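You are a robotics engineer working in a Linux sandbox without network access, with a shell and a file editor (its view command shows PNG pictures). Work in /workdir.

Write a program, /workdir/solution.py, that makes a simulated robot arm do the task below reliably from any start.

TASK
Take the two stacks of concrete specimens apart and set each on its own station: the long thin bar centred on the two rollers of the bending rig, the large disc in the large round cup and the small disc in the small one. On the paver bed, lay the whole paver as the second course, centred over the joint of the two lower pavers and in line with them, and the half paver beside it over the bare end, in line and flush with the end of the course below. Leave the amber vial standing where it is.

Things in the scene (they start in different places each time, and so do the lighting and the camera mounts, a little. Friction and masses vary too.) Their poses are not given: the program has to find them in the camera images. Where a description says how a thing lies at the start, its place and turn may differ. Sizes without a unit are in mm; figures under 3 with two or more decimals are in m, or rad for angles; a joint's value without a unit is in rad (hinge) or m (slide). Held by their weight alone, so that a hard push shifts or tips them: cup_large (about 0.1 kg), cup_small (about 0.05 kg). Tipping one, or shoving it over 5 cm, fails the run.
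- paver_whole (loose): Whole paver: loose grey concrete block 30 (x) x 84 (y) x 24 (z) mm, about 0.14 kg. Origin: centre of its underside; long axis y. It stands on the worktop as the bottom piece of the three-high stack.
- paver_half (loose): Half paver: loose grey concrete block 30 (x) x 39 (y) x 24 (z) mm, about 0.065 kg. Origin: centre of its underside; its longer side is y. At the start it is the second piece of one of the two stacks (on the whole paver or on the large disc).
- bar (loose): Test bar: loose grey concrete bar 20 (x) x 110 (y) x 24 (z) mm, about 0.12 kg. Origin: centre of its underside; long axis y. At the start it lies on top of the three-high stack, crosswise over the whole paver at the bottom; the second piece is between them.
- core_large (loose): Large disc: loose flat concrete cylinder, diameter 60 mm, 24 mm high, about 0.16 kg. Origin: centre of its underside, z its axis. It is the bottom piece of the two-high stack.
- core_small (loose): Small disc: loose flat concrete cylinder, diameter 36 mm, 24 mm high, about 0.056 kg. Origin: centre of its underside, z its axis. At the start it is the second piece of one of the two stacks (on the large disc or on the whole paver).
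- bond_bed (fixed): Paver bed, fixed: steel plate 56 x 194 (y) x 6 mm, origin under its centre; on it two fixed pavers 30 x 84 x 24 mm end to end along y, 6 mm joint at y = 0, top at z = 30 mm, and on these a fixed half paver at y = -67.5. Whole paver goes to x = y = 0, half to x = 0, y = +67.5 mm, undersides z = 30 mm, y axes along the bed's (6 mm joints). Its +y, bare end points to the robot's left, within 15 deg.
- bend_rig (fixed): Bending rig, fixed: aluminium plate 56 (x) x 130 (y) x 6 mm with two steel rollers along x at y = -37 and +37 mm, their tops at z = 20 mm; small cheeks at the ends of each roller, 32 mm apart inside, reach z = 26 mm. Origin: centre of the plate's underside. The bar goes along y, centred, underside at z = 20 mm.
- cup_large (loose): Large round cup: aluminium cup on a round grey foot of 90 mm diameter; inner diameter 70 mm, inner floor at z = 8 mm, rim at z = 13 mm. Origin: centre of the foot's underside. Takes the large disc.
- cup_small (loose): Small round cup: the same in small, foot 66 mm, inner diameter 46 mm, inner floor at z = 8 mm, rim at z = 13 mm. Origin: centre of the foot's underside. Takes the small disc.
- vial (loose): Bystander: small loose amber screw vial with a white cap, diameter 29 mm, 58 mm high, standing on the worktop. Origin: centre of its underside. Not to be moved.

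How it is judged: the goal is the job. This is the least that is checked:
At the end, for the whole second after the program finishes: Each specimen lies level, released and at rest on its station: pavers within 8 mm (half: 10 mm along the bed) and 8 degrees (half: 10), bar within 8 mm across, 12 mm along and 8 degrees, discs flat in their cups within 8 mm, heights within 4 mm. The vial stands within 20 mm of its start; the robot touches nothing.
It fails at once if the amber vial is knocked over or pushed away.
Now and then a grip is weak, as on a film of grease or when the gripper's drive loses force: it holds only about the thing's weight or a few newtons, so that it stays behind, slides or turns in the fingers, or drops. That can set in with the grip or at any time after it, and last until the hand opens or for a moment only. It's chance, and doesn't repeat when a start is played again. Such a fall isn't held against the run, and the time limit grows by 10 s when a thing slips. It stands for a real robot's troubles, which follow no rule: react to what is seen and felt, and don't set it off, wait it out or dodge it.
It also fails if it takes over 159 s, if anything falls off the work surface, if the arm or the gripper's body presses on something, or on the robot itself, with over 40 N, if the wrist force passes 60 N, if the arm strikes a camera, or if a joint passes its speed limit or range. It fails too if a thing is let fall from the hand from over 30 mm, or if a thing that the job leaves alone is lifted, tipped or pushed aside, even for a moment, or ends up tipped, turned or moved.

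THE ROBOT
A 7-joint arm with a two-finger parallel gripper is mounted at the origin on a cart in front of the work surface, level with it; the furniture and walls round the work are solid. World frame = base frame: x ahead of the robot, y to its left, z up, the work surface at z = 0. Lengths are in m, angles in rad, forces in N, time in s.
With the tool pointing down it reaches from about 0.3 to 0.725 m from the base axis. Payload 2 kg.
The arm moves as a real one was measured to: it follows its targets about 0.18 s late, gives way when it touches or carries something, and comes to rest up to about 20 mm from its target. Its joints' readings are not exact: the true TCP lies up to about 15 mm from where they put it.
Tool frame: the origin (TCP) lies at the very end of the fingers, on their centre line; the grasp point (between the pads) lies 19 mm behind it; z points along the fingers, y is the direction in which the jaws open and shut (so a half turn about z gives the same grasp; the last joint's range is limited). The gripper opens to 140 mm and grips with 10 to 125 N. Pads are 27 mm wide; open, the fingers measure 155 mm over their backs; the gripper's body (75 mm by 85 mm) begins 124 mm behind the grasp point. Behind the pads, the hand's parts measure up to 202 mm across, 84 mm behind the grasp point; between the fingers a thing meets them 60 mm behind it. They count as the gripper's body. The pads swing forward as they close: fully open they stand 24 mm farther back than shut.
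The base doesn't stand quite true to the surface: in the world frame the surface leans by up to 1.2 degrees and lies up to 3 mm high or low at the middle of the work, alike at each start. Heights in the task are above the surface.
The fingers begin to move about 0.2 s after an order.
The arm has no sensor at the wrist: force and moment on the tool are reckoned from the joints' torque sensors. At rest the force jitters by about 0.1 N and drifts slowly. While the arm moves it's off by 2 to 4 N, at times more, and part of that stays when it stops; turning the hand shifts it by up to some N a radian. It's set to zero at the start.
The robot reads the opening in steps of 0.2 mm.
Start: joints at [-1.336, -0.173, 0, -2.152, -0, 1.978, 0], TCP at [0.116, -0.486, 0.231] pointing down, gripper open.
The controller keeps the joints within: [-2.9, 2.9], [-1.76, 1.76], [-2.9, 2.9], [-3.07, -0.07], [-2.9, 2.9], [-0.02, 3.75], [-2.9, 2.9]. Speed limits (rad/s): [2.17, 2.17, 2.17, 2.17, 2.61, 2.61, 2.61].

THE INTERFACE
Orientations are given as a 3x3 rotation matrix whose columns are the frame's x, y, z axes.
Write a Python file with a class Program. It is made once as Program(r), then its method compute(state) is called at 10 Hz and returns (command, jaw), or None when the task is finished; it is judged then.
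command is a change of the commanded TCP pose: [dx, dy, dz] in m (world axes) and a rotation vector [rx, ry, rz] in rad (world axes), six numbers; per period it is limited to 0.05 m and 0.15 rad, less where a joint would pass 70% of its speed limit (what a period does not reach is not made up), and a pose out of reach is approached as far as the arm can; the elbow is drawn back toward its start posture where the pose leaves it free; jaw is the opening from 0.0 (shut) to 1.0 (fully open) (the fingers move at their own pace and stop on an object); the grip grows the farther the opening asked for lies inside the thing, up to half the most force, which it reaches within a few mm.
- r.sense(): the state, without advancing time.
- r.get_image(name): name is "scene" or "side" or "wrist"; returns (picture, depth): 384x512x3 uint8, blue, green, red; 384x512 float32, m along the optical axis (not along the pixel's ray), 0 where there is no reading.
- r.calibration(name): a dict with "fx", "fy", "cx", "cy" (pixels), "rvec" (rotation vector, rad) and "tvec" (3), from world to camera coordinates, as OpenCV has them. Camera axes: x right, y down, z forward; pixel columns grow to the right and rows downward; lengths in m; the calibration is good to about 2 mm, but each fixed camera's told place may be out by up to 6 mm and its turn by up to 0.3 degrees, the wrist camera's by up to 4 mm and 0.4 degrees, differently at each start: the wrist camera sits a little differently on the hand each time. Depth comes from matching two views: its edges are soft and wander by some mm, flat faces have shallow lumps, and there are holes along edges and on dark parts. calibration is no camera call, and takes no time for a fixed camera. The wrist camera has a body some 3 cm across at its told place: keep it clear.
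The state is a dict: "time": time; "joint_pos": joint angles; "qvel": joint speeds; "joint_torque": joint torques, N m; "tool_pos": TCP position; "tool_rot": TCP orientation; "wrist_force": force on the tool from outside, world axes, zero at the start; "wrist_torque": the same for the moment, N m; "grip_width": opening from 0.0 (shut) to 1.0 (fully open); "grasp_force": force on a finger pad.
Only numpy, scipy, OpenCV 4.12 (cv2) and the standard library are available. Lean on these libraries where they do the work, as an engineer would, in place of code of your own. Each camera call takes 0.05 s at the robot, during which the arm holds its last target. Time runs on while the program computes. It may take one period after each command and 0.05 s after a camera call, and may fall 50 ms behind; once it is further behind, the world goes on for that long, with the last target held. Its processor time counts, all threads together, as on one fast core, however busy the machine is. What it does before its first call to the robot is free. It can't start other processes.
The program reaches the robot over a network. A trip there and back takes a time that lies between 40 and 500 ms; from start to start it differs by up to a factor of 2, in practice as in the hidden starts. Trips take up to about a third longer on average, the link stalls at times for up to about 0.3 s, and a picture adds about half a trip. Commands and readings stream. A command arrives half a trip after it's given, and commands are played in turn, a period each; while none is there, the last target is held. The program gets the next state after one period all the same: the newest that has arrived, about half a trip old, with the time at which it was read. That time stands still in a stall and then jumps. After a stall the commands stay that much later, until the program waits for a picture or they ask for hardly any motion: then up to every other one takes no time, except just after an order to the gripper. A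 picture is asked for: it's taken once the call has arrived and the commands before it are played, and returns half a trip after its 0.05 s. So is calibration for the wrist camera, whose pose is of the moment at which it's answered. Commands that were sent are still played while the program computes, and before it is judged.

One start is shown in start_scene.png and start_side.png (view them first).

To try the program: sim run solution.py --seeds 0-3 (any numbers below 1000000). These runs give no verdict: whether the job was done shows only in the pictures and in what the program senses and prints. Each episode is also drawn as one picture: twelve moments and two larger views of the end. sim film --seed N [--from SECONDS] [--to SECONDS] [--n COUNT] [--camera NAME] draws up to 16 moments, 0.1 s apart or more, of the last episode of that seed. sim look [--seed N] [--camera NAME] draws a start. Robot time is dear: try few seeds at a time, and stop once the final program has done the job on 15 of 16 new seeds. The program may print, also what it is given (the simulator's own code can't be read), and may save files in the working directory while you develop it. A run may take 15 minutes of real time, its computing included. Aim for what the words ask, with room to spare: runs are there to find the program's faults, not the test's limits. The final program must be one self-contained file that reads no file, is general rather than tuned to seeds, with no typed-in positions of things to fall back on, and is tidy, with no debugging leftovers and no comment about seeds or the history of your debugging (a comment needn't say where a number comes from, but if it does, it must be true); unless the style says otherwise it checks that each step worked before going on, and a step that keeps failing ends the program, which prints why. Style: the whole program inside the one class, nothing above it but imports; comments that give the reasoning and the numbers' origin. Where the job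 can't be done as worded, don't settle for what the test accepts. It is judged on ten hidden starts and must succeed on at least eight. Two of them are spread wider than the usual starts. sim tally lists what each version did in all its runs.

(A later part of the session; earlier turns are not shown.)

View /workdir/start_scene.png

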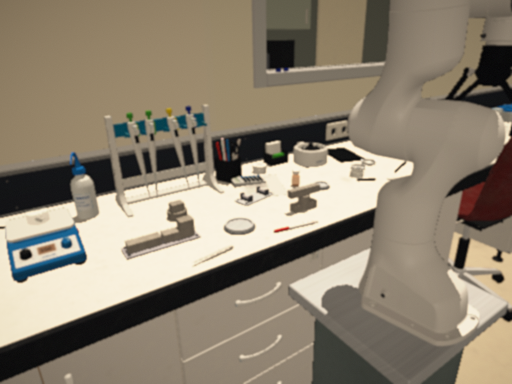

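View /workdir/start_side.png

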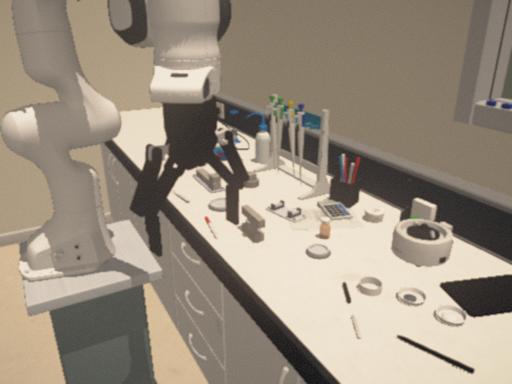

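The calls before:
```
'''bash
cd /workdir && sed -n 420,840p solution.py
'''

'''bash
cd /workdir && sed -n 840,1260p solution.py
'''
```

```text
        return SimpleNamespace(depth=shot.depth, valid=valid, points=points_in(level @ camera),
                               camera=level @ camera, tool=level @ shot.tool, height_map=None)

    def _look(self):
        return self._develop((yield from self._snap()))

    def _fit(self, view, name, guess, freedoms, beside, load=()):
        """Moves a thing until its rendered depth agrees with the picture's.

        `freedoms` picks from shifts along (0-2) and turns about (3-5) its own axes. `beside`
        maps the other things to draw to their poses; `load` is a shape that moves along. Anything
        below the thing's underside is flattened to that height. Returns the pose, and the
        misfit: the pixels left unexplained, as a share of those that show the thing."""
        shape = self.SHAPES[name] + list(load)
        pixels = self._project(view.camera, self._outline(shape, guess))
        low = np.maximum(pixels.min(axis=0) - 12, 0).astype(int)
        high = np.maximum(pixels.max(axis=0) + 13, 0).astype(int)
        part = np.s_[low[1]:high[1], low[0]:high[0]]
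        if view.valid[part].sum() < 100:
            return guess, np.inf
        eye = view.camera[:3, 3]
        rays = np.tensordot(view.camera[:3, :3].astype(np.float32), self.rays[(slice(None),) + part], 1)
        descent = np.maximum(-rays[2], 0.05)  # a slanted camera may look above the horizon
        background = np.float32(eye[2]) / descent
        for other, pose in beside.items():
            if np.linalg.norm(pose[:2, 3] - guess[:2, 3]) < 180:
                background = np.minimum(background, self._cast(self.SHAPES[other], pose, eye, rays))
        body = self._cast(shape, guess, eye, rays) < background
        used = self._grow(body, 7) & view.valid[part]
        seen = np.sum(body & used)
        if seen < max(100, 0.15 * body.sum()):
            return guess, np.inf
        floor = np.float32(eye[2] - max(self._span(name, guess)[0], 0)) / descent[used]
        measured = np.minimum(view.depth[part][used], floor)
        # Depth is good to about 0.9 mm on a face; on an edge it wanders by part of a pixel too.
        depth = np.where(view.depth[part] > 0, view.depth[part], cv2.medianBlur(view.depth[part], 3))
        steepness = cv2.morphologyEx(depth, cv2.MORPH_GRADIENT, np.ones((3, 3)))[used] / 2
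        noise = np.hypot(0.9, 0.5 * np.clip(steepness - 1.5, 0, 12))
        # Turns are counted in mm at the thing's edge, so that one step size suits all.
        half = np.ptp(self._outline(shape, np.eye(4)), axis=0) / 2
        lever = [max(np.delete(half, axis)) for axis in range(3)]

        def moved(values):
            change = np.zeros(6)
            change[list(freedoms)] = values
            return guess @ self._pose(change[:3], self._turn(*change[3:] / lever))

        def errors(values):
            depth = np.minimum(self._cast(shape, moved(values), eye, rays), background)
            depth = cv2.GaussianBlur(depth, (7, 7), 1.1)  # as soft as the camera's edges
            return (np.minimum(depth[used], floor) - measured).astype(float) / noise

        def slopes(values):  # steps of about a pixel, as finer ones would change no pixel
            steps = 0.8 * np.eye(len(values))
            return np.stack([errors(values + s) - errors(values - s) for s in steps], axis=1) / 1.6

        result = least_squares(errors, np.zeros(len(freedoms)), slopes, loss="soft_l1", f_scale=1.5,
                               x_scale=3.0, ftol=5e-3, max_nfev=8)
        return moved(result.x), np.sum(np.abs(result.fun) > 4) / seen

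    def _others(self, *left_out):
        return {name: pose for name, pose in self.poses.items() if name not in left_out}

    def _measure(self, view, name, guess, without=None, riders=(), turns=(0,), radius=24):
        """Pose and misfit of a thing expected within `radius` of a guess (the default covers
        the disagreement between a far view and a near one). `riders` are pieces set on it."""
        x, y = self._grid()
        near = np.hypot(x - guess[0, 3], y - guess[1, 3]) < radius
        pose, _ = self._match(self._seen_heights(view), name, guess, turns, near, blind_cost=0.1)
        beside = self._others(name, without, *riders)
        if name in self.GOALS:
            return self._fit_piece(view, name, pose, beside)
        load = [(kind, (np.linalg.inv(guess) @ self.poses[piece])[:3, 3], size)
                for piece in riders for kind, _, size in self.SHAPES[piece]]
        return self._fit(view, name, pose, (0, 1) if self._is_round(name) else (0, 1, 5), beside, load)

    def _fit_piece(self, view, piece, guess, beside):
        """Fits a loose piece. A slope of under 2 mm across it is the depth's noise."""
        pose, misfit = self._fit(view, piece, guess, range(5 if self._is_round(piece) else 6), beside)
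        if np.max(np.abs(pose[2, :2]) * self._size(piece)[:2]) < 2:
            pose[:3, :3] = self._swing(pose[:3, 2], (0, 0, np.sign(pose[2, 2]))) @ pose[:3, :3]
        return pose, misfit

    def _remeasure(self, view, name, without=None):
        """Updates a known thing's pose, and that of the pieces set on it. Tells whether it was
        seen. The second, wider search is for a cup that a falling piece has shifted."""
        old = self.poses[name]
        riders = [piece for piece, goal in self.GOALS.items() if goal[0] == name and piece not in self.unsettled]
        for radius in (24, 55):
            pose, misfit = self._measure(view, name, old, without, riders, radius=radius)
            if misfit < self.GOOD_FIT and abs(pose[2, 3] - old[2, 3]) < 4:  # else it is something on top
                for piece in riders:
                    self.poses[piece] = pose @ np.linalg.inv(old) @ self.poses[piece]
                self.poses[name] = pose
                return True
        return False

    def _find_stray(self, view, piece):
        """Looks for a fallen piece among whatever was not there before, nearest first."""
        heights, known = self._seen_heights(view)
        x, y = self._grid()
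        new = known & (heights - self._grow(self._obstacles(piece), 3) > 9) & (np.hypot(x, y) < 780)
        new = cv2.morphologyEx(new.astype(np.uint8), cv2.MORPH_OPEN, np.ones((4, 4)))
        count, labels = cv2.connectedComponents(new)
        blobs = [np.stack([a[labels == i] for a in (x, y, heights)], axis=1) for i in range(1, count)]
        # Even a piece on end shows 400 mm2; less than a third of that is noise.
        blobs = [points for points in blobs if len(points) * self.CELL ** 2 > 130]
        blobs.sort(key=lambda points: np.linalg.norm(points.mean(axis=0) - self.poses[piece][:3, 3]))
        for points in blobs[:4]:
            fits = []
            for guess in self._ways_to_lie(view, piece, points):
                pose, misfit = self._fit_piece(view, piece, guess, self._others(piece))
                if misfit < 4 * self.GOOD_FIT:
                    pose, misfit = self._fit_piece(view, piece, pose, self._others(piece))
                if self._span(piece, pose)[0] > -2.5:  # not sunk into the worktop
                    fits.append((misfit, pose))
                    if misfit < self.GOOD_FIT / 5:
                        break
            misfit, pose = min(fits, key=lambda fit: fit[0], default=(np.inf, None))
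            if misfit < 1.5 * self.GOOD_FIT:  # lenient, as a closer look follows
                return pose
        return None

    def _ways_to_lie(self, view, piece, points):
        """Guesses at the pose of a piece seen as these points: level on each of its faces,
        then, in case it leans on something, with each face along the plane seen best."""
        size, is_round = self._size(piece), self._is_round(piece)
        ways = [(0, 1, 2), (2, 1, 0)] + ([] if is_round else [(0, 2, 1)])
        x, y = self._grid()
        near = np.hypot(x - points[:, 0].mean(), y - points[:, 1].mean()) < size.max() / 3 + 8
        top = np.percentile(points[:, 2], 90)

        def axes(way):  # puts the piece's axes way[0], way[1] and way[2] along x, y and z
            rotation = np.eye(3)[list(way)]
            rotation[0] *= np.linalg.det(rotation)
            return rotation

        for way in ways:
            if top - size[way[2]] > -5:
                guess = self._pose((0, 0, max(top - size[way[2]], 0) + size[way[2]] / 2), axes(way))
                yield self._match(self._seen_heights(view), piece, guess, self.ANY_TURN, near, blind_cost=0.3)[0]
        face, on_face = self._top_face(points)
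        centre, sides, angle = cv2.minAreaRect(self._apply(np.linalg.inv(face), on_face)[:, :2].astype(np.float32))
        face = face @ self._pose((*centre, 0), self._turn(0, 0, np.radians(angle)))
        for way in ways:
            if (size[way[0]] > size[way[1]]) != (sides[0] > sides[1]):
                way = (way[1], way[0], way[2])
            yield face @ self._pose((0, 0, -size[way[2]] / 2), axes(way))

    def _top_face(self, points):
        """The upward plane that holds most of the points (RANSAC), and those points."""
        trios = points[np.random.default_rng(0).integers(len(points), size=(200, 3))]
        normals = np.cross(trios[:, 1] - trios[:, 0], trios[:, 2] - trios[:, 0])
        normals /= np.linalg.norm(normals, axis=1, keepdims=True) + 1e-9
        inside = np.abs(normals @ points.T - np.sum(normals * trios[:, 0], axis=1)[:, None]) < 2
        top = points[inside[np.argmax(inside.sum(axis=1) * (np.abs(normals[:, 2]) > 0.6))]]
        normal = np.linalg.svd(top - top.mean(axis=0), full_matrices=False)[2][2]
        return self._pose(top.mean(axis=0), self._swing((0, 0, 1), normal * np.sign(normal[2]))), top

    # ------------------------------------------------------------------ the arm

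    def _measured(self):
        return self._pose(1000 * np.asarray(self.state["tool_pos"]), self.state["tool_rot"])

    def _width(self):
        return self.STROKE * self.state["grip_width"]

    @staticmethod
    def _setback(opening):
        """How far the fingertips stand behind the TCP: they swing on an arc, which a 100 mm
        link makes 24 mm deep at full opening, as the task has it."""
        return 100 - np.sqrt(100 ** 2 - (opening / 2 - 5) ** 2)

    def _kinematics(self, joints):
        """The tool's pose and Jacobian (in m and rad, which weighs shifts and turns alike)."""
        pose, frames = np.eye(4), []
        for (a, d, twist), angle in zip(self.LINKS, joints):
            c, s, ct, st = np.cos(angle), np.sin(angle), 1 - abs(twist), twist
            pose = pose @ [[c, -s, 0, a], [s * ct, c * ct, -st, -st * d], [s * st, c * st, ct, ct * d], [0, 0, 0, 1]]
            frames.append(pose)
        axes, origins = np.array(frames)[:, :3, 2], np.array(frames)[:, :3, 3]
        return pose, np.c_[np.cross(axes, pose[:3, 3] - origins) / 1000, axes].T

    def _joint_path(self, start, end, bulge=0.0):
        """Foresees the joints along a path, the elbow drawn upright as the controller draws it.
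        Returns their steepest rates per unit of path, and whether the path can be followed."""
        joints, path, feasible = np.array(self.state["joint_pos"]), [], True
        steps = 10
        for goal in self._curve(start, end, bulge, np.linspace(0, 1, steps + 1)):
            for _ in range(3):
                pose, jacobian = self._kinematics(joints)
                error = np.r_[(goal[:3, 3] - pose[:3, 3]) / 1000, self._rotvec(goal[:3, :3] @ pose[:3, :3].T)]
                inverse = jacobian.T @ np.linalg.inv(jacobian @ jacobian.T + 1e-4 * np.eye(6))
                upright = -0.05 * joints[2] * np.eye(7)[2]
                joints = joints + inverse @ (error - jacobian @ upright) + upright
            inside = (joints > self.JOINT_RANGE[0] + 0.1) & (joints < self.JOINT_RANGE[1] - 0.1)
            feasible &= not path or (inside.all() and np.linalg.norm(error) < 0.005)
            path.append(joints)
        return steps * np.abs(np.diff(path, axis=0)).max(axis=0), feasible

    def _level_at(self, place):
        """The levelling of the nearest picture; the latest one if it is about as near."""
        if not self.levels:
            return np.eye(4)
        distances = [np.linalg.norm(at - place[:2]) for at, _ in self.levels]
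        distances[-1] -= 60
        return self.levels[np.argmin(distances)][1]

    def _to_robot(self, pose):
        return np.linalg.inv(self._level_at(pose[:3, 3])) @ pose

    def _here(self):
        """The arm's present target, in the table frame."""
        return self._level_at(self.target[:3, 3]) @ self.target

    def _tick(self, target=None, trim=(1, 1, 1)):
        """One period: commands the target plus a bias that cancels the arm's standing error.

        The error is the measured pose against the commands of four and five periods ago (the
        measured lag, network included). That lag varies, so the bias is only learnt along
        directions in which the target is slow. `trim` switches learning (horizontal, vertical,
        rotation) off, as is needed in contact."""
        if target is not None:
            self.target = target
        self.trail.append(self.target)
        if self.state["time"] > self.last_time:  # in a stall the state is old news
            now, old, older = self._measured(), self.sent[-4], self.sent[-5]
            self.drift = (now[:2, 3] - self.last_place) * 0.1 / (self.state["time"] - self.last_time)
            self.last_time, self.last_place = self.state["time"], now[:2, 3]
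            error = np.r_[(old[:3, 3] + older[:3, 3]) / 2 - now[:3, 3], self._rotvec(old[:3, :3] @ now[:3, :3].T)]
            error[:2] -= 2 * self.drift  # the arm creeps on for a while; pushing more would overshoot
            travel = np.ptp([pose[:3, 3] for pose in self.trail], axis=0)
            turn = np.linalg.norm(self._rotvec(self.trail[0][:3, :3] @ self.target[:3, :3].T))
            slow = 1 / (1 + (np.array([np.hypot(*travel[:2]) / 15, travel[2] / 15, turn / 0.05])) ** 4)
            gain = np.array([0.45, 0.45, 0.2]) * slow * trim * (1, slow[0], slow[0])
            self.bias += np.repeat(gain, (2, 1, 3)) * (error - self.bias)
        last = self.sent[-1]
        shift = self.target[:3, 3] + self.bias[:3] - last[:3, 3]
        turn = self._rotvec(self._turn(*self.bias[3:]) @ self.target[:3, :3] @ last[:3, :3].T)
        shift *= min(1, 45 / (np.linalg.norm(shift) + 1e-9))  # inside the limits per period
        turn *= min(1, 0.145 / (np.linalg.norm(turn) + 1e-9))
        self.sent.append(self._pose(last[:3, 3] + shift, self._turn(*turn) @ last[:3, :3]))
        yield np.r_[shift / 1000, turn], self.opening / self.STROKE
        if self.held and self._width() < self.held.width - 0.7 * self.SQUEEZE and self.state["grasp_force"] < 5:
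            piece, self.held = self.held.piece, None
            self.poses[piece][:2, 3] = self._measured()[:2, 3]
            self._doubt(self.poses[piece])
            raise self.Mishap(f"{piece} slipped out of the fingers")
        # In free motion the reckoned force keeps within 7 N of its running mean and below about 15 N.
        force = np.asarray(self.state["wrist_force"])
        pushed = np.linalg.norm(force - self.mean_force) > 11 or np.linalg.norm(force) > 24
        self.mean_force += 0.07 * (force - self.mean_force)
        self.pushes = self.pushes + 1 if pushed and any(trim) else 0
        if self.pushes == 2:
            yield from self._give_way("the hand ran into something")

    def _give_way(self, reason):
        """Returns to where the hand was still free, dropping the bias learnt in contact."""
        self.bias = self.free_bias.copy()
        retreat = self._backed(self.trail[0], 15)
        for _ in range(8):
            yield from self._tick(retreat, trim=(0, 0, 0))
        raise self.Mishap(reason)

    def _rest(self):
        """Waits out the lag, then until hand and fingers have all but stopped."""
        for period in range(25):
            before, then = self._measured(), self.state["time"]
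            yield from self._tick(trim=(0, 0, 0))
            step, lapse = np.linalg.inv(before) @ self._measured(), self.state["time"] - then
            still = (np.linalg.norm(step[:3, 3]) < 25 * lapse
                     and np.linalg.norm(self._rotvec(step[:3, :3])) < 0.08 * lapse)
            if period >= 2 and still and (self.held or abs(self._width() - self.opening) < 3):
                return

    def _settle(self, tolerance):
        """Holds until the arm is on its target, horizontally to within `tolerance`, and not
        drifting off it. Friction may hold it a little way off; after 2.5 s that has to do."""
        hits = 0
        for _ in range(25):
            yield from self._tick()
            error = self._measured()[:3, 3] - self.target[:3, 3]
            aside = max(np.hypot(*error[:2]), np.hypot(*error[:2] + 3 * self.drift))
            hits = hits + 1 if aside < tolerance and abs(error[2]) < 2.5 else 0
            if hits == 2:
                return
        if np.linalg.norm(error) > 6:
            yield from self._give_way(f"the arm stays {np.linalg.norm(error):.0f} mm from its target")

    @staticmethod
    def _ease(share):
        share = np.clip(share, 0, 1)
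        return share * share * (3 - 2 * share)

    def _duration(self, distance, angle=0.0):
        """Time for an eased move. Means of 260 mm/s and 0.9 rad/s keep the peaks inside the
        limits per period. A piece is carried more slowly, so that it is not thrown if it
        slips, and 1.3 m/s2 adds little to its weight."""
        distance = abs(distance)
        return max(distance / (180 if self.held else 260), np.sqrt(6 * distance / 1300), angle / 0.9, np.sqrt(angle), 1e-3)

    def _curve(self, start, goal, bulge, shares):
        """Poses along a path that bows sideways by `bulge`."""
        chord = goal[:3, 3] - start[:3, 3]
        aside = bulge * np.array([-chord[1], chord[0], 0]) / (np.hypot(*chord[:2]) + 1e-9)
        first, last = self._split(start), self._split(goal)
        return [self._join(start[:3, 3] + s * chord + 4 * s * (1 - s) * aside, first + s * (last - first))
                for s in shares]

    def _move(self, goal, cruise=None, bulge=0.0):
        """Moves to a pose; given a `cruise` height, by rising, crossing and sinking, with the
        corners rounded."""
        start, end = self.target, self._to_robot(goal)
        rise = sink = 0.0
        if cruise is not None:
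            rise, sink = max(cruise - self._here()[2, 3], 0), max(cruise - goal[2, 3], 0)
        lift, drop = ((self._backed(pose, height) - pose)[:3, 3] for pose, height in ((start, rise), (end, sink)))
        start, end = self._pose(lift) @ start, self._pose(drop) @ end
        turn = self._split(end) - self._split(start)
        across = self._duration(np.hypot(np.linalg.norm(end[:3, 3] - start[:3, 3]), 2.5 * bulge), np.linalg.norm(turn))
        # Easing peaks at 1.5 times the mean speed, and commands are cut at 70% of a joint's limit.
        rates, _ = self._joint_path(start, end, bulge)
        across = max(across, min(np.max(1.5 * rates / (0.6 * self.JOINT_SPEED)), 6))
        up, down = self._duration(rise), self._duration(sink)
        sinking = max(0.75 * up + across - 0.25 * down, up)
        times = np.arange(1, np.ceil(10 * max(sinking + down, 0.75 * up + across)) + 1) / 10
        for t, pose in zip(times, self._curve(start, end, bulge, self._ease((times - 0.75 * up) / across))):
            pose[:3, 3] -= lift * (1 - self._ease(t / up)) + drop * self._ease((t - sinking) / down)
            yield from self._tick(pose)

    def _lower(self, goal):
        """Goes slowly straight to a pose, and stops where it meets resistance. Returns how
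        far above the pose it ended."""
        start, end = self.target, self._to_robot(goal)
        periods = int(np.linalg.norm(end[:3, 3] - start[:3, 3]) / 3.5) + 3
        path = self._curve(start, end, 0, self._ease(np.arange(1, periods + 1) / periods))
        force = self.state["wrist_force"][2]
        for period in range(periods + 16):
            yield from self._tick(path[min(period, periods - 1)], trim=(1, period > periods + 2, 0))
            short = self._measured()[2, 3] - end[2, 3]
            if self.state["wrist_force"][2] - force > 8:  # twice the error due to motion
                yield from self._tick(self._raised(end, short), trim=(0, 0, 0))
                break
            if period >= periods and short < 2:
                break
        return short

    # ------------------------------------------------------------------ planning

    def _hand_points(self, opening):
        """Points on the outside of pads, linkage, body and camera, in the tool frame."""
        half, back = opening / 2, self._setback(opening)
        sides = (-1, 1)
        pads = [(x, s * (half + y), -back - z) for x, s, y, z in
                product((-13.5, 0, 13.5), sides, (1, 8), (0, 20, 45))]
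        links = [(x, s * (half + y), -back - 68) for x, s, y in product((-19, 19), sides, (0, 16, 32))]
        body = list(product((-42, 42), (-65, 0, 65), (-143, -180, -244)))
        camera = self.mount[:3, 3] + np.array(list(product((-22, 22), (-22, 22), (18,))))
        return np.vstack([pads, links, body, camera])

    def _clearance(self, obstacles, tool, points):
        """Least height of the hand's points over a height map."""
        points = self._apply(tool, points)
        return np.min(points[:, 2] - obstacles[self._cells(points)])

    def _elbow_room(self, tool, opening):
        """Least distance from hand and wrist to the tall clutter; negative if they overlap."""
        points = self._apply(np.linalg.inv(tool), self.tall)
        points = points[np.hypot(points[:, 0], points[:, 1]) < 160]
        moving = [("box", (0, 0, -95), (40, opening + 66, 60)), ("ring", self.mount[:3, 3], (40, 0, 40))]
        room = np.inf
        for kind, centre, size in self.WRIST + moving:
            at = np.abs(points - centre)
            beyond = at - np.divide(size, 2)
            if kind == "ring":
                beyond[:, :2] = np.hypot(at[:, :1], at[:, 1:2]) - size[0] / 2
            room = np.min(beyond.max(axis=1), initial=room)
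        return room

    def _awkwardness(self, tool):
        """Cost of a tool pose, in mm of clearance: the camera is best turned to the base, away
        from the tall things along the wall, the last joint near its middle, the turn short."""
        yaw = self._split(tool)[2]
        return 0.5 * (abs(yaw) + abs(np.arctan2(tool[1, 3], tool[0, 3]) - yaw)
                      + abs(yaw - self._split(self.target)[2]))

    def _hurdles(self):
        """What the hand passes over, widened by the 12 mm that it may stray on the way."""
        return self._grow(self._obstacles(self.held and self.held.piece), 6)

    def _best(self, options, piece):
        """Picks from (tool pose, gripped width, cost) one that the arm can reach and that
        leaves the hand room, with the wider of two openings if it can. Returns pose, width and
        opening. Lack of room only adds cost, so the search stops at the first dearer option."""
        obstacles = self._grow(self._obstacles(piece), 2)
        rated = [(cost + tightness + self._awkwardness(tool), tool, width, min(width + play, self.STROKE))
                 for tool, width, cost in options for play, tightness in ((28, 0), (14, 2))]
        best, least, by_rotation = None, np.inf, {}
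        for cost, tool, width, opening in sorted(rated, key=lambda entry: entry[0]):
            if cost >= least:
                break
            room = min(self._clearance(obstacles, tool, self._hand_points(w)) for w in (width, opening))
            cost += np.interp(room, (-100, -7, 3), (80, 30, 0))
            if cost >= least:
                continue
            key = tool[:3, :3].tobytes()
            if key not in by_rotation:
                # The hand comes and goes along its axis, so it needs room all along that line.
                room = min(self._elbow_room(self._backed(tool, back), width + 50) for back in (0, 25, 50, 75))
                by_rotation[key] = np.interp(room, (-40, 0, 8, 18), (100, 40, 12, 0))
                # An upright hand at the edge of its reach still gets near; a tilted one goes astray.
                if cost + by_rotation[key] < least and not self._joint_path(self.target, self._to_robot(tool))[1]:
                    by_rotation[key] += 30 if self._lean(tool) < 0.1 else np.inf
            if cost + by_rotation[key] < least:
                best, least = (tool, width, opening), cost + by_rotation[key]
        if best is None:
            raise self.Failure(f"the arm cannot reach a pose that suits {piece}")
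        return best

    def _plan_grip(self, piece):
        """The tool pose, width and opening with which to grip a piece as it lies.
```

```text
        """The tool pose, width and opening with which to grip a piece as it lies.

        The plain grip comes from above, across the narrow side; by the wall the wrist leans
        back from the tall clutter. Shifted, shallower and end-to-end grips are for a piece that
        fell next to something. One on its side is gripped aslant, so that a quarter turn about
        the jaws' axis sets it upright: at 45 degrees, or 30 if the wrist cannot bend that far."""
        pose, size = self.poses[piece], self._size(piece)
        centre, up = pose[:3, 3], pose[:3, 2] * (1 if pose[2, 2] > 0 else -1)
        lean, vertical = self._lean(pose), np.array([0.0, 0, 1])
        if not self._is_round(piece):
            axes = [(pose[:3, 0], size[0], 0), (pose[:3, 1], size[1], 15)]
        else:
            level = np.cross(up, vertical) if lean > 0.1 else pose[:3, 0].copy()
            level /= np.linalg.norm(level)
            axes = [(self._turn(*up * a) @ level, size[0], 0) for a in np.arange(12) * np.pi / 12]
        # A disc bound for a cup right by the wall is gripped leaning, to arrive leaning back.
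        leaning = self._is_round(piece) and self._by_the_wall(self._seat(piece), 55)
        options = []
        for (jaw, width, cost), flip in product(axes, (1, -1)):
            if abs(jaw[2]) > 0.7:
                continue
            # Directions from the piece to the wrist, with their costs.
            outs = [(vertical, 20 * leaning)]
            if lean > np.pi / 4:
                aside = up * (1, 1, 0) / np.hypot(*up[:2])
                outs = [(vertical + side * np.tan(slant) * aside, slant_cost) for side in (1, -1)
                        for slant, slant_cost in ((np.pi / 4, 0), (np.pi / 6, 8))]
            else:
                if lean > 0.06:
                    outs = [(up, 0), (up + vertical, 2), (vertical, 4)]
                if leaning:
                    outs += [(up + side * 0.3 * np.cross(jaw, up), 0) for side in (1, -1)]
                if self._by_the_wall(pose):
                    outs += [(vertical - (slope, 0, 0), 35 * slope + 20 * leaning)
                             for slope in (0.07, 0.14, 0.21, 0.3, 0.42)]
            slides = (0, -20, 20) if size[1] > 80 and width == size[0] else (0,)
            shallows = (0,) if lean > np.pi / 4 else (0, 4, 8)
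            for (out, out_cost), slide, shallow in product(outs, slides, shallows):
                out = out / np.linalg.norm(out)
                y = flip * (jaw - out * (jaw @ out))
                y /= np.linalg.norm(y)
                x = np.cross(y, -out)
                corner = min(13.5 * abs(x @ up), 8)  # how much lower a leaning pad's corner hangs
                reach = self._setback(width) + self.THICK / 2 - self.TIP - corner - shallow
                tool = self._pose(centre + slide * pose[:3, 1] - reach * out, np.c_[x, y, -out])
                options.append((tool, width, cost + out_cost + abs(slide) / 4 + shallow + 10 * abs(jaw[2])))
        return self._best(options, piece)

    def _plan_release(self, seats):
        """The seat, of several equivalent ones, at which to let go, and the opening. By the
        wall a piece may be set down on one edge, rolled up to 9 degrees; it then drops flat."""
        to_tool, half_width = np.linalg.inv(self.held.pose), self._size(self.held.piece)[0] / 2
        rolls = np.linspace(-0.16, 0.16, 7) if self._by_the_wall(seats[0]) else (0,)
        # The edge that touches first stays where it belongs.
        edges = [self._pose((np.sign(roll) * half_width, 0, -self.THICK / 2)) for roll in rolls]
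        options = [(seat @ edge @ self._pose(rotation=self._turn(0, roll, 0)) @ np.linalg.inv(edge) @ to_tool,
                    self.held.width, 50 * abs(roll)) for seat in seats for roll, edge in zip(rolls, edges)]
        tool, _, opening = self._best(options, self.held.piece)
        return tool @ self.held.pose, opening

    def _by_the_wall(self, pose, within=125):
        """Whether tall clutter is near; by default, near enough for the upright hand, which is
        100 mm in radius at most, to have to mind it."""
        return np.any(np.linalg.norm(self.tall[:, :2] - pose[:2, 3], axis=1) < within)

    def _spun(self, seat, count):
        return [seat @ self._pose(rotation=self._turn(0, 0, 2 * np.pi * i / count)) for i in range(count)]

    def _free_spot(self):
        """The emptiest place on the worktop at mid-reach, where the hand can tilt any way."""
        x, y = self._grid()
        room = cv2.distanceTransform((self._obstacles(self.held.piece) < 7).astype(np.uint8), cv2.DIST_L2, 3)
        score = np.minimum(room * self.CELL, 120) - 0.03 * np.hypot(x - self.target[0, 3], y - self.target[1, 3])
        score[(x < 380) | (np.abs(np.hypot(x, y) - 490) > 70) | (np.abs(y) > 380)] = -np.inf
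        return x.flat[score.argmax()], y.flat[score.argmax()]

    def _travel(self, goal):
        """Goes to a pose. If the direct way comes near the tall clutter, the hand leaves the
        wall and comes up to it head on, and does its turning 100 mm nearer the base."""
        cruise, bulge, room = self._route(goal)
        if room < 15:
            for end in (self._here(), goal):
                if self._by_the_wall(end):
                    stand_off = self._pose((-100, 0, 0)) @ end
                    stand_off[2, 3] = max(end[2, 3], cruise)
                    yield from self._move(stand_off, *self._route(stand_off)[:2])
            cruise, bulge, _ = self._route(goal)
        yield from self._move(goal, cruise, bulge)

    def _route(self, goal):
        """Height and bow of a path that passes 22 mm over everything, and the room it leaves to
        the tall clutter. A carried piece is kept that low, and is led round the vial, the other
        things and the worktop's edge where it can be, so that a fall does little harm."""
        start, opening = self._here(), max(self.opening, self._width())
        points = self._hand_points(opening)
        distance = np.linalg.norm(goal[:2, 3] - start[:2, 3])
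        shares, bulge = np.linspace(0, 1, 8 + int(distance / 15)), 0.0
        if self.held:
            points = np.vstack([points, self._outline(self.SHAPES[self.held.piece], self.held.pose)])
            x, y = self._grid()
            vial = np.hypot(x - self.poses["vial"][0, 3], y - self.poses["vial"][1, 3])
            risk = (1 + cv2.blur(self._grow(np.clip(self._obstacles(self.held.piece) / 12, 0, 3), 15), (15, 15))
                    + 30 * np.clip(1 - vial / 130, 0, 1) + np.clip((380 - x) / 8, 0, None)
                    + np.clip((np.hypot(x, y) - 650) / 5, 0, None))
            walls = np.zeros(self.MAP_SHAPE, np.uint8)
            walls[self._cells(self.tall)] = 10
            risk += cv2.dilate(walls, np.ones((111, 111)))

            def exposure(bow):
                path = np.array([pose[:2, 3] for pose in self._curve(start, goal, bow, shares)])
                return risk[self._cells(path[1:])] @ np.linalg.norm(np.diff(path, axis=0), axis=1)

            bulge = min(np.linspace(-1, 1, 9) * min(0.5 * distance, 160), key=exposure)
        hurdles = self._hurdles()
        cruise = max(pose[2, 3] + 22 - self._clearance(hurdles, pose, points)
                     for pose in self._curve(start, goal, bulge, shares))
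        ends = [self._backed(end, max(cruise - end[2, 3], 0)) for end in (start, goal)]
        return cruise, bulge, min(self._elbow_room(pose, opening) for pose in self._curve(*ends, bulge, shares))

    # ------------------------------------------------------------------ the job

    def _job(self):
        self._read_camera()
        self.target = self._measured()
        self.last_place = self.target[:2, 3]
        self.sent = deque([self.target] * 5, maxlen=5)
        self.trail = deque([self.target] * 8, maxlen=8)
        self.unsettled = set(self.GOALS)
        shots = []
        for place in self.SURVEY:
            yield from self._move(self._pose(place, self.DOWN))
            shots.append((yield from self._snap()))
        self._correct_mount([shot.picture for shot in shots])
        self._take_stock([self._develop(shot) for shot in shots])

        on_disc, on_paver = yield from self._tell_apart()
        order = [on_disc, "bar", on_paver, "paver_whole", "core_large"]
        # A fall may disturb pieces already set down, which puts them back on the list.
        for _ in range(3 * len(order)):
            waiting = [piece for piece in order if piece in self.unsettled]
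            if not waiting:
                self._say("all five pieces were seen lying on their stations")
                return
            yield from self._deliver(waiting[0])
        raise self.Failure("pieces keep being disturbed")

    def _take_stock(self, views):
        """Finds everything in the survey, the most distinctive things first, each barring its
        place to those after it. What is left over is clutter."""
        heights, known = self._height_map(views)
        x, y = self._grid()
        free = (np.hypot(x, y) < 740) & (x > self.FRONT_EDGE + 15)
        for name, z, turns in (("bond_bed", 0, np.radians(np.arange(-30, 31, 5))),
                               ("bar", 2.5 * self.THICK, self.ANY_TURN), ("bend_rig", 0, self.ANY_TURN),
                               ("vial", 0, (0,)), ("core_large", 0.5 * self.THICK, (0,)),
                               ("cup_large", 0, (0,)), ("cup_small", 0, (0,))):
            # The piece on the large disc would spoil its match, so it is sliced off.
            seen = np.minimum(heights, self.THICK) if name == "core_large" else heights
            pose, cost = self._match((seen, known), name, self._pose((0, 0, z)), turns, free, blind_cost=0.6)
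            if cost > 0.5:  # true matches cost up to 0.3
                raise self.Failure(f"{name} is not to be found in the survey")
            self.poses[name] = pose
            free &= ~self._grow(self._drawn([name]) > 0, 12)
        # Of the whole paver only what sticks out from under the bar is seen. Which second
        # piece is which takes a closer look; this pairing is a first guess.
        bar = self.poses["bar"]
        under = np.hypot(x - bar[0, 3], y - bar[1, 3])
        self.poses["paver_whole"], _ = self._match(
            (heights, known & (heights < 1.5 * self.THICK)), "paver_whole",
            self._pose((0, 0, self.THICK / 2)), self.ANY_TURN, under < 12, blind_cost=0.1)
        self.poses["core_small"] = self._raised(bar, -self.THICK)
        self.poses["paver_half"] = self._raised(self.poses["core_large"], self.THICK)
        taken = self._grow(self._drawn(self.poses) > 0, 9) | (under < 65)
        self.clutter = np.maximum(cv2.medianBlur(heights, 5) * ~taken, 0)
        self.tall = self._tall_points(views)

    def _tell_apart(self):
        """Sees which second piece lies on the large disc. Returns it, and the one under the bar."""
        pair = ["paver_half", "core_small"]
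        on_disc, under_bar = (self.poses[piece] for piece in pair)
        for _ in range(2):
            view = yield from self._hover("paver_half")
            fits = {piece: self._measure(view, piece, on_disc, "paver_half", turns=self._turns(piece, on_disc))
                    for piece in pair}
            pair.sort(key=lambda piece: fits[piece][1])
            if fits[pair[0]][1] < self.GOOD_FIT:
                self.poses[pair[0]], self.poses[pair[1]] = fits[pair[0]][0], under_bar
                return pair
        raise self.Failure("neither the half paver nor the small disc is seen on the large disc")

    def _turns(self, piece, guess):
        """The turns about the vertical to try when matching a piece."""
        return (0,) if self._is_round(piece) or self._lean(guess) > 0.1 else self.ANY_TURN

    def _doubt(self, pose):
        """Puts the pieces near a fall back on the list, to be looked at again."""
        self.unsettled |= {p for p in self.GOALS if np.linalg.norm(self.poses[p][:2, 3] - pose[:2, 3]) < 110}

    def _hover(self, piece):
        """Looks at a piece from 50 mm above its grip, between fingers that are well apart."""
        tool, width, _ = self._plan_grip(piece)
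        self.opening = min(width + 50, self.STROKE)
        goal = self._backed(tool, 50)
        room = self._clearance(self._hurdles(), goal, self._hand_points(self.opening))
        goal = self._backed(goal, max(5 - room, 0))
        away = np.linalg.inv(goal) @ self._here()
        if np.linalg.norm(away[:3, 3]) > 18 or self._lean(away) > 0.25:
            yield from self._travel(goal)
        return (yield from self._look())

    def _locate(self, piece):
        """Measures a piece from close by, searching for it first if it is not where expected."""
        for _ in range(3):
            view = yield from self._hover(piece)
            guess = self.poses[piece]
            pose, misfit = self._measure(view, piece, guess, turns=self._turns(piece, guess))
            if misfit < self.GOOD_FIT:
                self.poses[piece] = pose
                return view
            yield from self._search(piece)
        raise self.Failure(f"{piece} cannot be measured")

    def _search(self, piece):
        """Finds a piece that went astray: first near its last place, then everywhere."""
        x, y = self.poses[piece][:2, 3]
        for place in [(min(x + 40, 570), y, 150), *sorted(self.SURVEY, key=lambda p: abs(p[1] - y))]:
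            yield from self._travel(self._pose(place, self.DOWN))
            self.opening = self.STROKE
            view = yield from self._look()
            # It may have shifted its neighbours, and the fingers must pass between it and them.
            for other, at in self._others(piece).items():
                if np.hypot(at[0, 3] - x, at[1, 3] - y) < 170:
                    self._remeasure(view, other, without=piece)
            pose = self._find_stray(view, piece)
            if pose is not None:
                self._say(f"found {piece} at {np.round(pose[:3, 3])}, leaning {np.degrees(self._lean(pose)):.0f} deg")
                self.poses[piece] = pose
                self._doubt(pose)
                return
        raise self.Failure(f"{piece} is nowhere to be seen")

    def _lies_well(self, view, piece):
        """Whether a piece just measured is on its station, to about half the allowed errors."""
        if np.linalg.norm(self._seat(piece)[:2, 3] - self.poses[piece][:2, 3]) > 30:
            return False
        if not self._remeasure(view, self.GOALS[piece][0]):
            self._say(f"{self.GOALS[piece][0]} is not seen clearly; going by its last measurement")
        error = np.linalg.inv(self._seat(piece)) @ self.poses[piece]
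        x, y, z = error[:3, 3]
        lean = np.degrees(self._lean(error))
        twist = 0 if self._is_round(piece) else np.degrees(np.arccos(min(1, abs(error[1, 1]))))
        self._say(f"{piece} is off its seat by {x:.1f}, {y:.1f}, {z:.1f} mm, lean {lean:.1f}, twist {twist:.1f} deg")
        # A disc that lies flat in its cup cannot be more than the cup's 5 mm of play off centre.
        return (np.hypot(x, y) < (6 if self._is_round(piece) else 4.5) and abs(z) < 2 and lean < 3
                and twist < (5 if piece == "paver_half" else 4))

    def _deliver(self, piece):
        """Looks at a piece and moves it, until it is seen to lie well on its station."""
        astray = False
        for attempt in range(self.ATTEMPTS + 1):
            try:
                if astray:
                    yield from self._search(piece)
                    astray = False
                if not self.held:
                    if self._lies_well((yield from self._locate(piece)), piece):
                        self.unsettled.discard(piece)
                        return
                    if attempt == self.ATTEMPTS:
                        break
                    yield from self._pick(piece)
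                yield from self._place(piece)
            except self.Mishap as reason:
                self._say(str(reason))
                astray = not self.held
        raise self.Failure(f"{piece} is not on its station after {self.ATTEMPTS} attempts")

    def _pick(self, piece):
        tool, width, self.opening = self._plan_grip(piece)
        back_off = self._pose((0, 0, -(self.THICK - self.TIP + 8)))  # tips just clear of the top
        if np.linalg.norm(self._split(tool) - self._split(self._here())) > 0.3:
            yield from self._travel(self._backed(tool, 50))
        yield from self._move(tool @ back_off)
        yield from self._settle(3.0)
        if (yield from self._lower(tool)) > 6:
            yield from self._move(tool @ back_off)
            raise self.Mishap(f"the fingers met something on the way down to {piece}")
        # A sound grip reads over 60 N. If it feels weak, it is let go and taken once more.
        if not (yield from self._close(width)):
            self._say(f"the grip on {piece} feels weak; gripping again")
            yield from self._open(width + 14)
            yield from self._close(width)
        if not width - 8 < self._width() < width + 4:
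            reason = f"the fingers closed to {self._width():.0f} mm on {piece}, not to {width:.0f} mm"
            yield from self._let_go(width + 14)
            raise self.Mishap(reason)
        # The jaws centre the piece, but friction may keep them from turning it square.
        pose = np.linalg.inv(self._level_at(tool[:3, 3]) @ self._measured()) @ self.poses[piece]
        pose[1, 3] = 0
        if self._is_round(piece):  # let a disc's x axis lie along the jaws, as a block's does
            pose = pose @ self._pose(rotation=self._turn(0, 0, np.arctan2(pose[1, 1], pose[1, 0])))
        if pose[2, 2] > 0:
            pose[:3, :3] = pose[:3, :3] @ self.DOWN
        self.held = SimpleNamespace(piece=piece, width=width, pose=pose)

    def _measure_held(self, view):
        """Updates the pose of the piece in the hand, and masks it out of the view."""
        piece = self.held.piece
        # It may have slid or turned, but not along the jaws, where the pads hide its sides anyway.
        jaw = np.argmax(np.abs(self.held.pose[1, :2]))
        freedoms = [1 - jaw, 2, 3, 4] + ([] if self._is_round(piece) else [5])
        fits = []
        for turn in (0, 0.3, -0.3, 0.7, -0.7):
            pose = view.tool @ self._pose(rotation=self._turn(0, turn, 0)) @ self.held.pose
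            fits.append(self._fit(view, piece, pose, freedoms, self._others(piece)))
            if fits[-1][1] < 0.5 * self.GOOD_FIT:
                break
        pose, misfit = min(fits, key=lambda fit: fit[1])
        in_hand = np.linalg.inv(view.tool) @ pose
        seen = misfit < self.GOOD_FIT and self._span(piece, in_hand)[0] < 0  # not beyond the fingertips
        if seen:
            self.held.pose = in_hand
            # Under 4 degrees out of square with the pads is the fit's noise.
            axis = self.held.pose[:3, jaw]
            if not self._is_round(piece) and abs(axis[1]) > np.cos(0.07):
                self.held.pose[:3, :3] = self._swing(axis, (0, np.sign(axis[1]), 0)) @ self.held.pose[:3, :3]
        pixels = self._project(view.camera, self._outline(self.SHAPES[piece], pose))
        mask = cv2.fillConvexPoly(np.zeros(view.valid.shape, np.uint8),
                                  cv2.convexHull(np.rint(pixels).astype(np.int32)), 1)
        view.valid &= ~self._grow(mask > 0, 4)
        return seen

    def _place(self, piece):
        station, _, rim = self.GOALS[piece]
        spins = 12 if self._is_round(piece) else 2
        if self.held.width != self._size(piece)[0] or self._lean(self.held.pose) > 0.5:
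            # This grip would not do at the station: lay the piece flat and grip it afresh.
            self._say(f"laying {piece} flat on the worktop for a better grip")
            seat, opening = self._plan_release(self._spun(self._pose((*self._free_spot(), self.THICK / 2)), 12))
            yield from self._travel(self._raised(seat, 25) @ np.linalg.inv(self.held.pose))
            self._measure_held((yield from self._look()))
            yield from self._set_down(seat, 5, opening)
            return
        for _ in range(3):
            seat, opening = self._plan_release(self._spun(self._seat(piece), spins))
            on_station = np.linalg.inv(self.poses[station]) @ seat
            planned = self.held.pose
            yield from self._travel(self._backed(seat @ np.linalg.inv(planned), rim + 22))
            view = yield from self._look()
            seen = [self._measure_held(view), self._remeasure(view, station, without=piece)]
            if not all(seen):
                self._say(f"{station if seen[0] else piece} is not seen clearly")
            elif np.linalg.norm(self._rotvec(planned[:3, :3] @ self.held.pose[:3, :3].T)) < 0.1:
                break  # otherwise it has turned in the fingers, and the approach is planned anew
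        yield from self._set_down(self.poses[station] @ on_station, rim, opening)

    def _set_down(self, seat, rim, opening):
        """Lines the piece up just above the `rim`, lowers it onto the seat and lets go."""
        piece = self.held.piece
        tool = seat @ np.linalg.inv(self.held.pose)
        # Joint friction lets the hand stray some mm in a descent, so the last one is kept short.
        yield from self._move(self._raised(tool, rim + 5))
        if rim > 10:
            yield from self._settle(2.5)
            yield from self._lower(self._raised(tool, 5))
        yield from self._settle(1.3)
        if (yield from self._lower(self._raised(tool, -1))) > 4:
            yield from self._move(self._raised(tool, rim + 15))
            raise self.Mishap(f"{piece} met something before it was down")
        self.poses[piece] = seat
        yield from self._let_go(opening)

    def _close(self, width):
        """Closes on something of that width; tells whether the force came up."""
        self.opening, touching = width - self.SQUEEZE, 0
        for _ in range(20):
            yield from self._tick(trim=(0, 0, 0))
            touching += self._width() < width + 2
            if self.state["grasp_force"] > 40 or touching > 3:
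                break
        return self.state["grasp_force"] > 40

    def _open(self, opening):
        self.held, self.opening = None, min(opening, self.STROKE)
        for _ in range(20):
            yield from self._tick(trim=(0, 0, 0))
            if self._width() > self.opening - 8:
                break

    def _let_go(self, opening):
        """Opens the fingers and draws them straight up, clear of the piece."""
        yield from self._open(opening)
        yield from self._move(self._backed(self._here(), 45))
```

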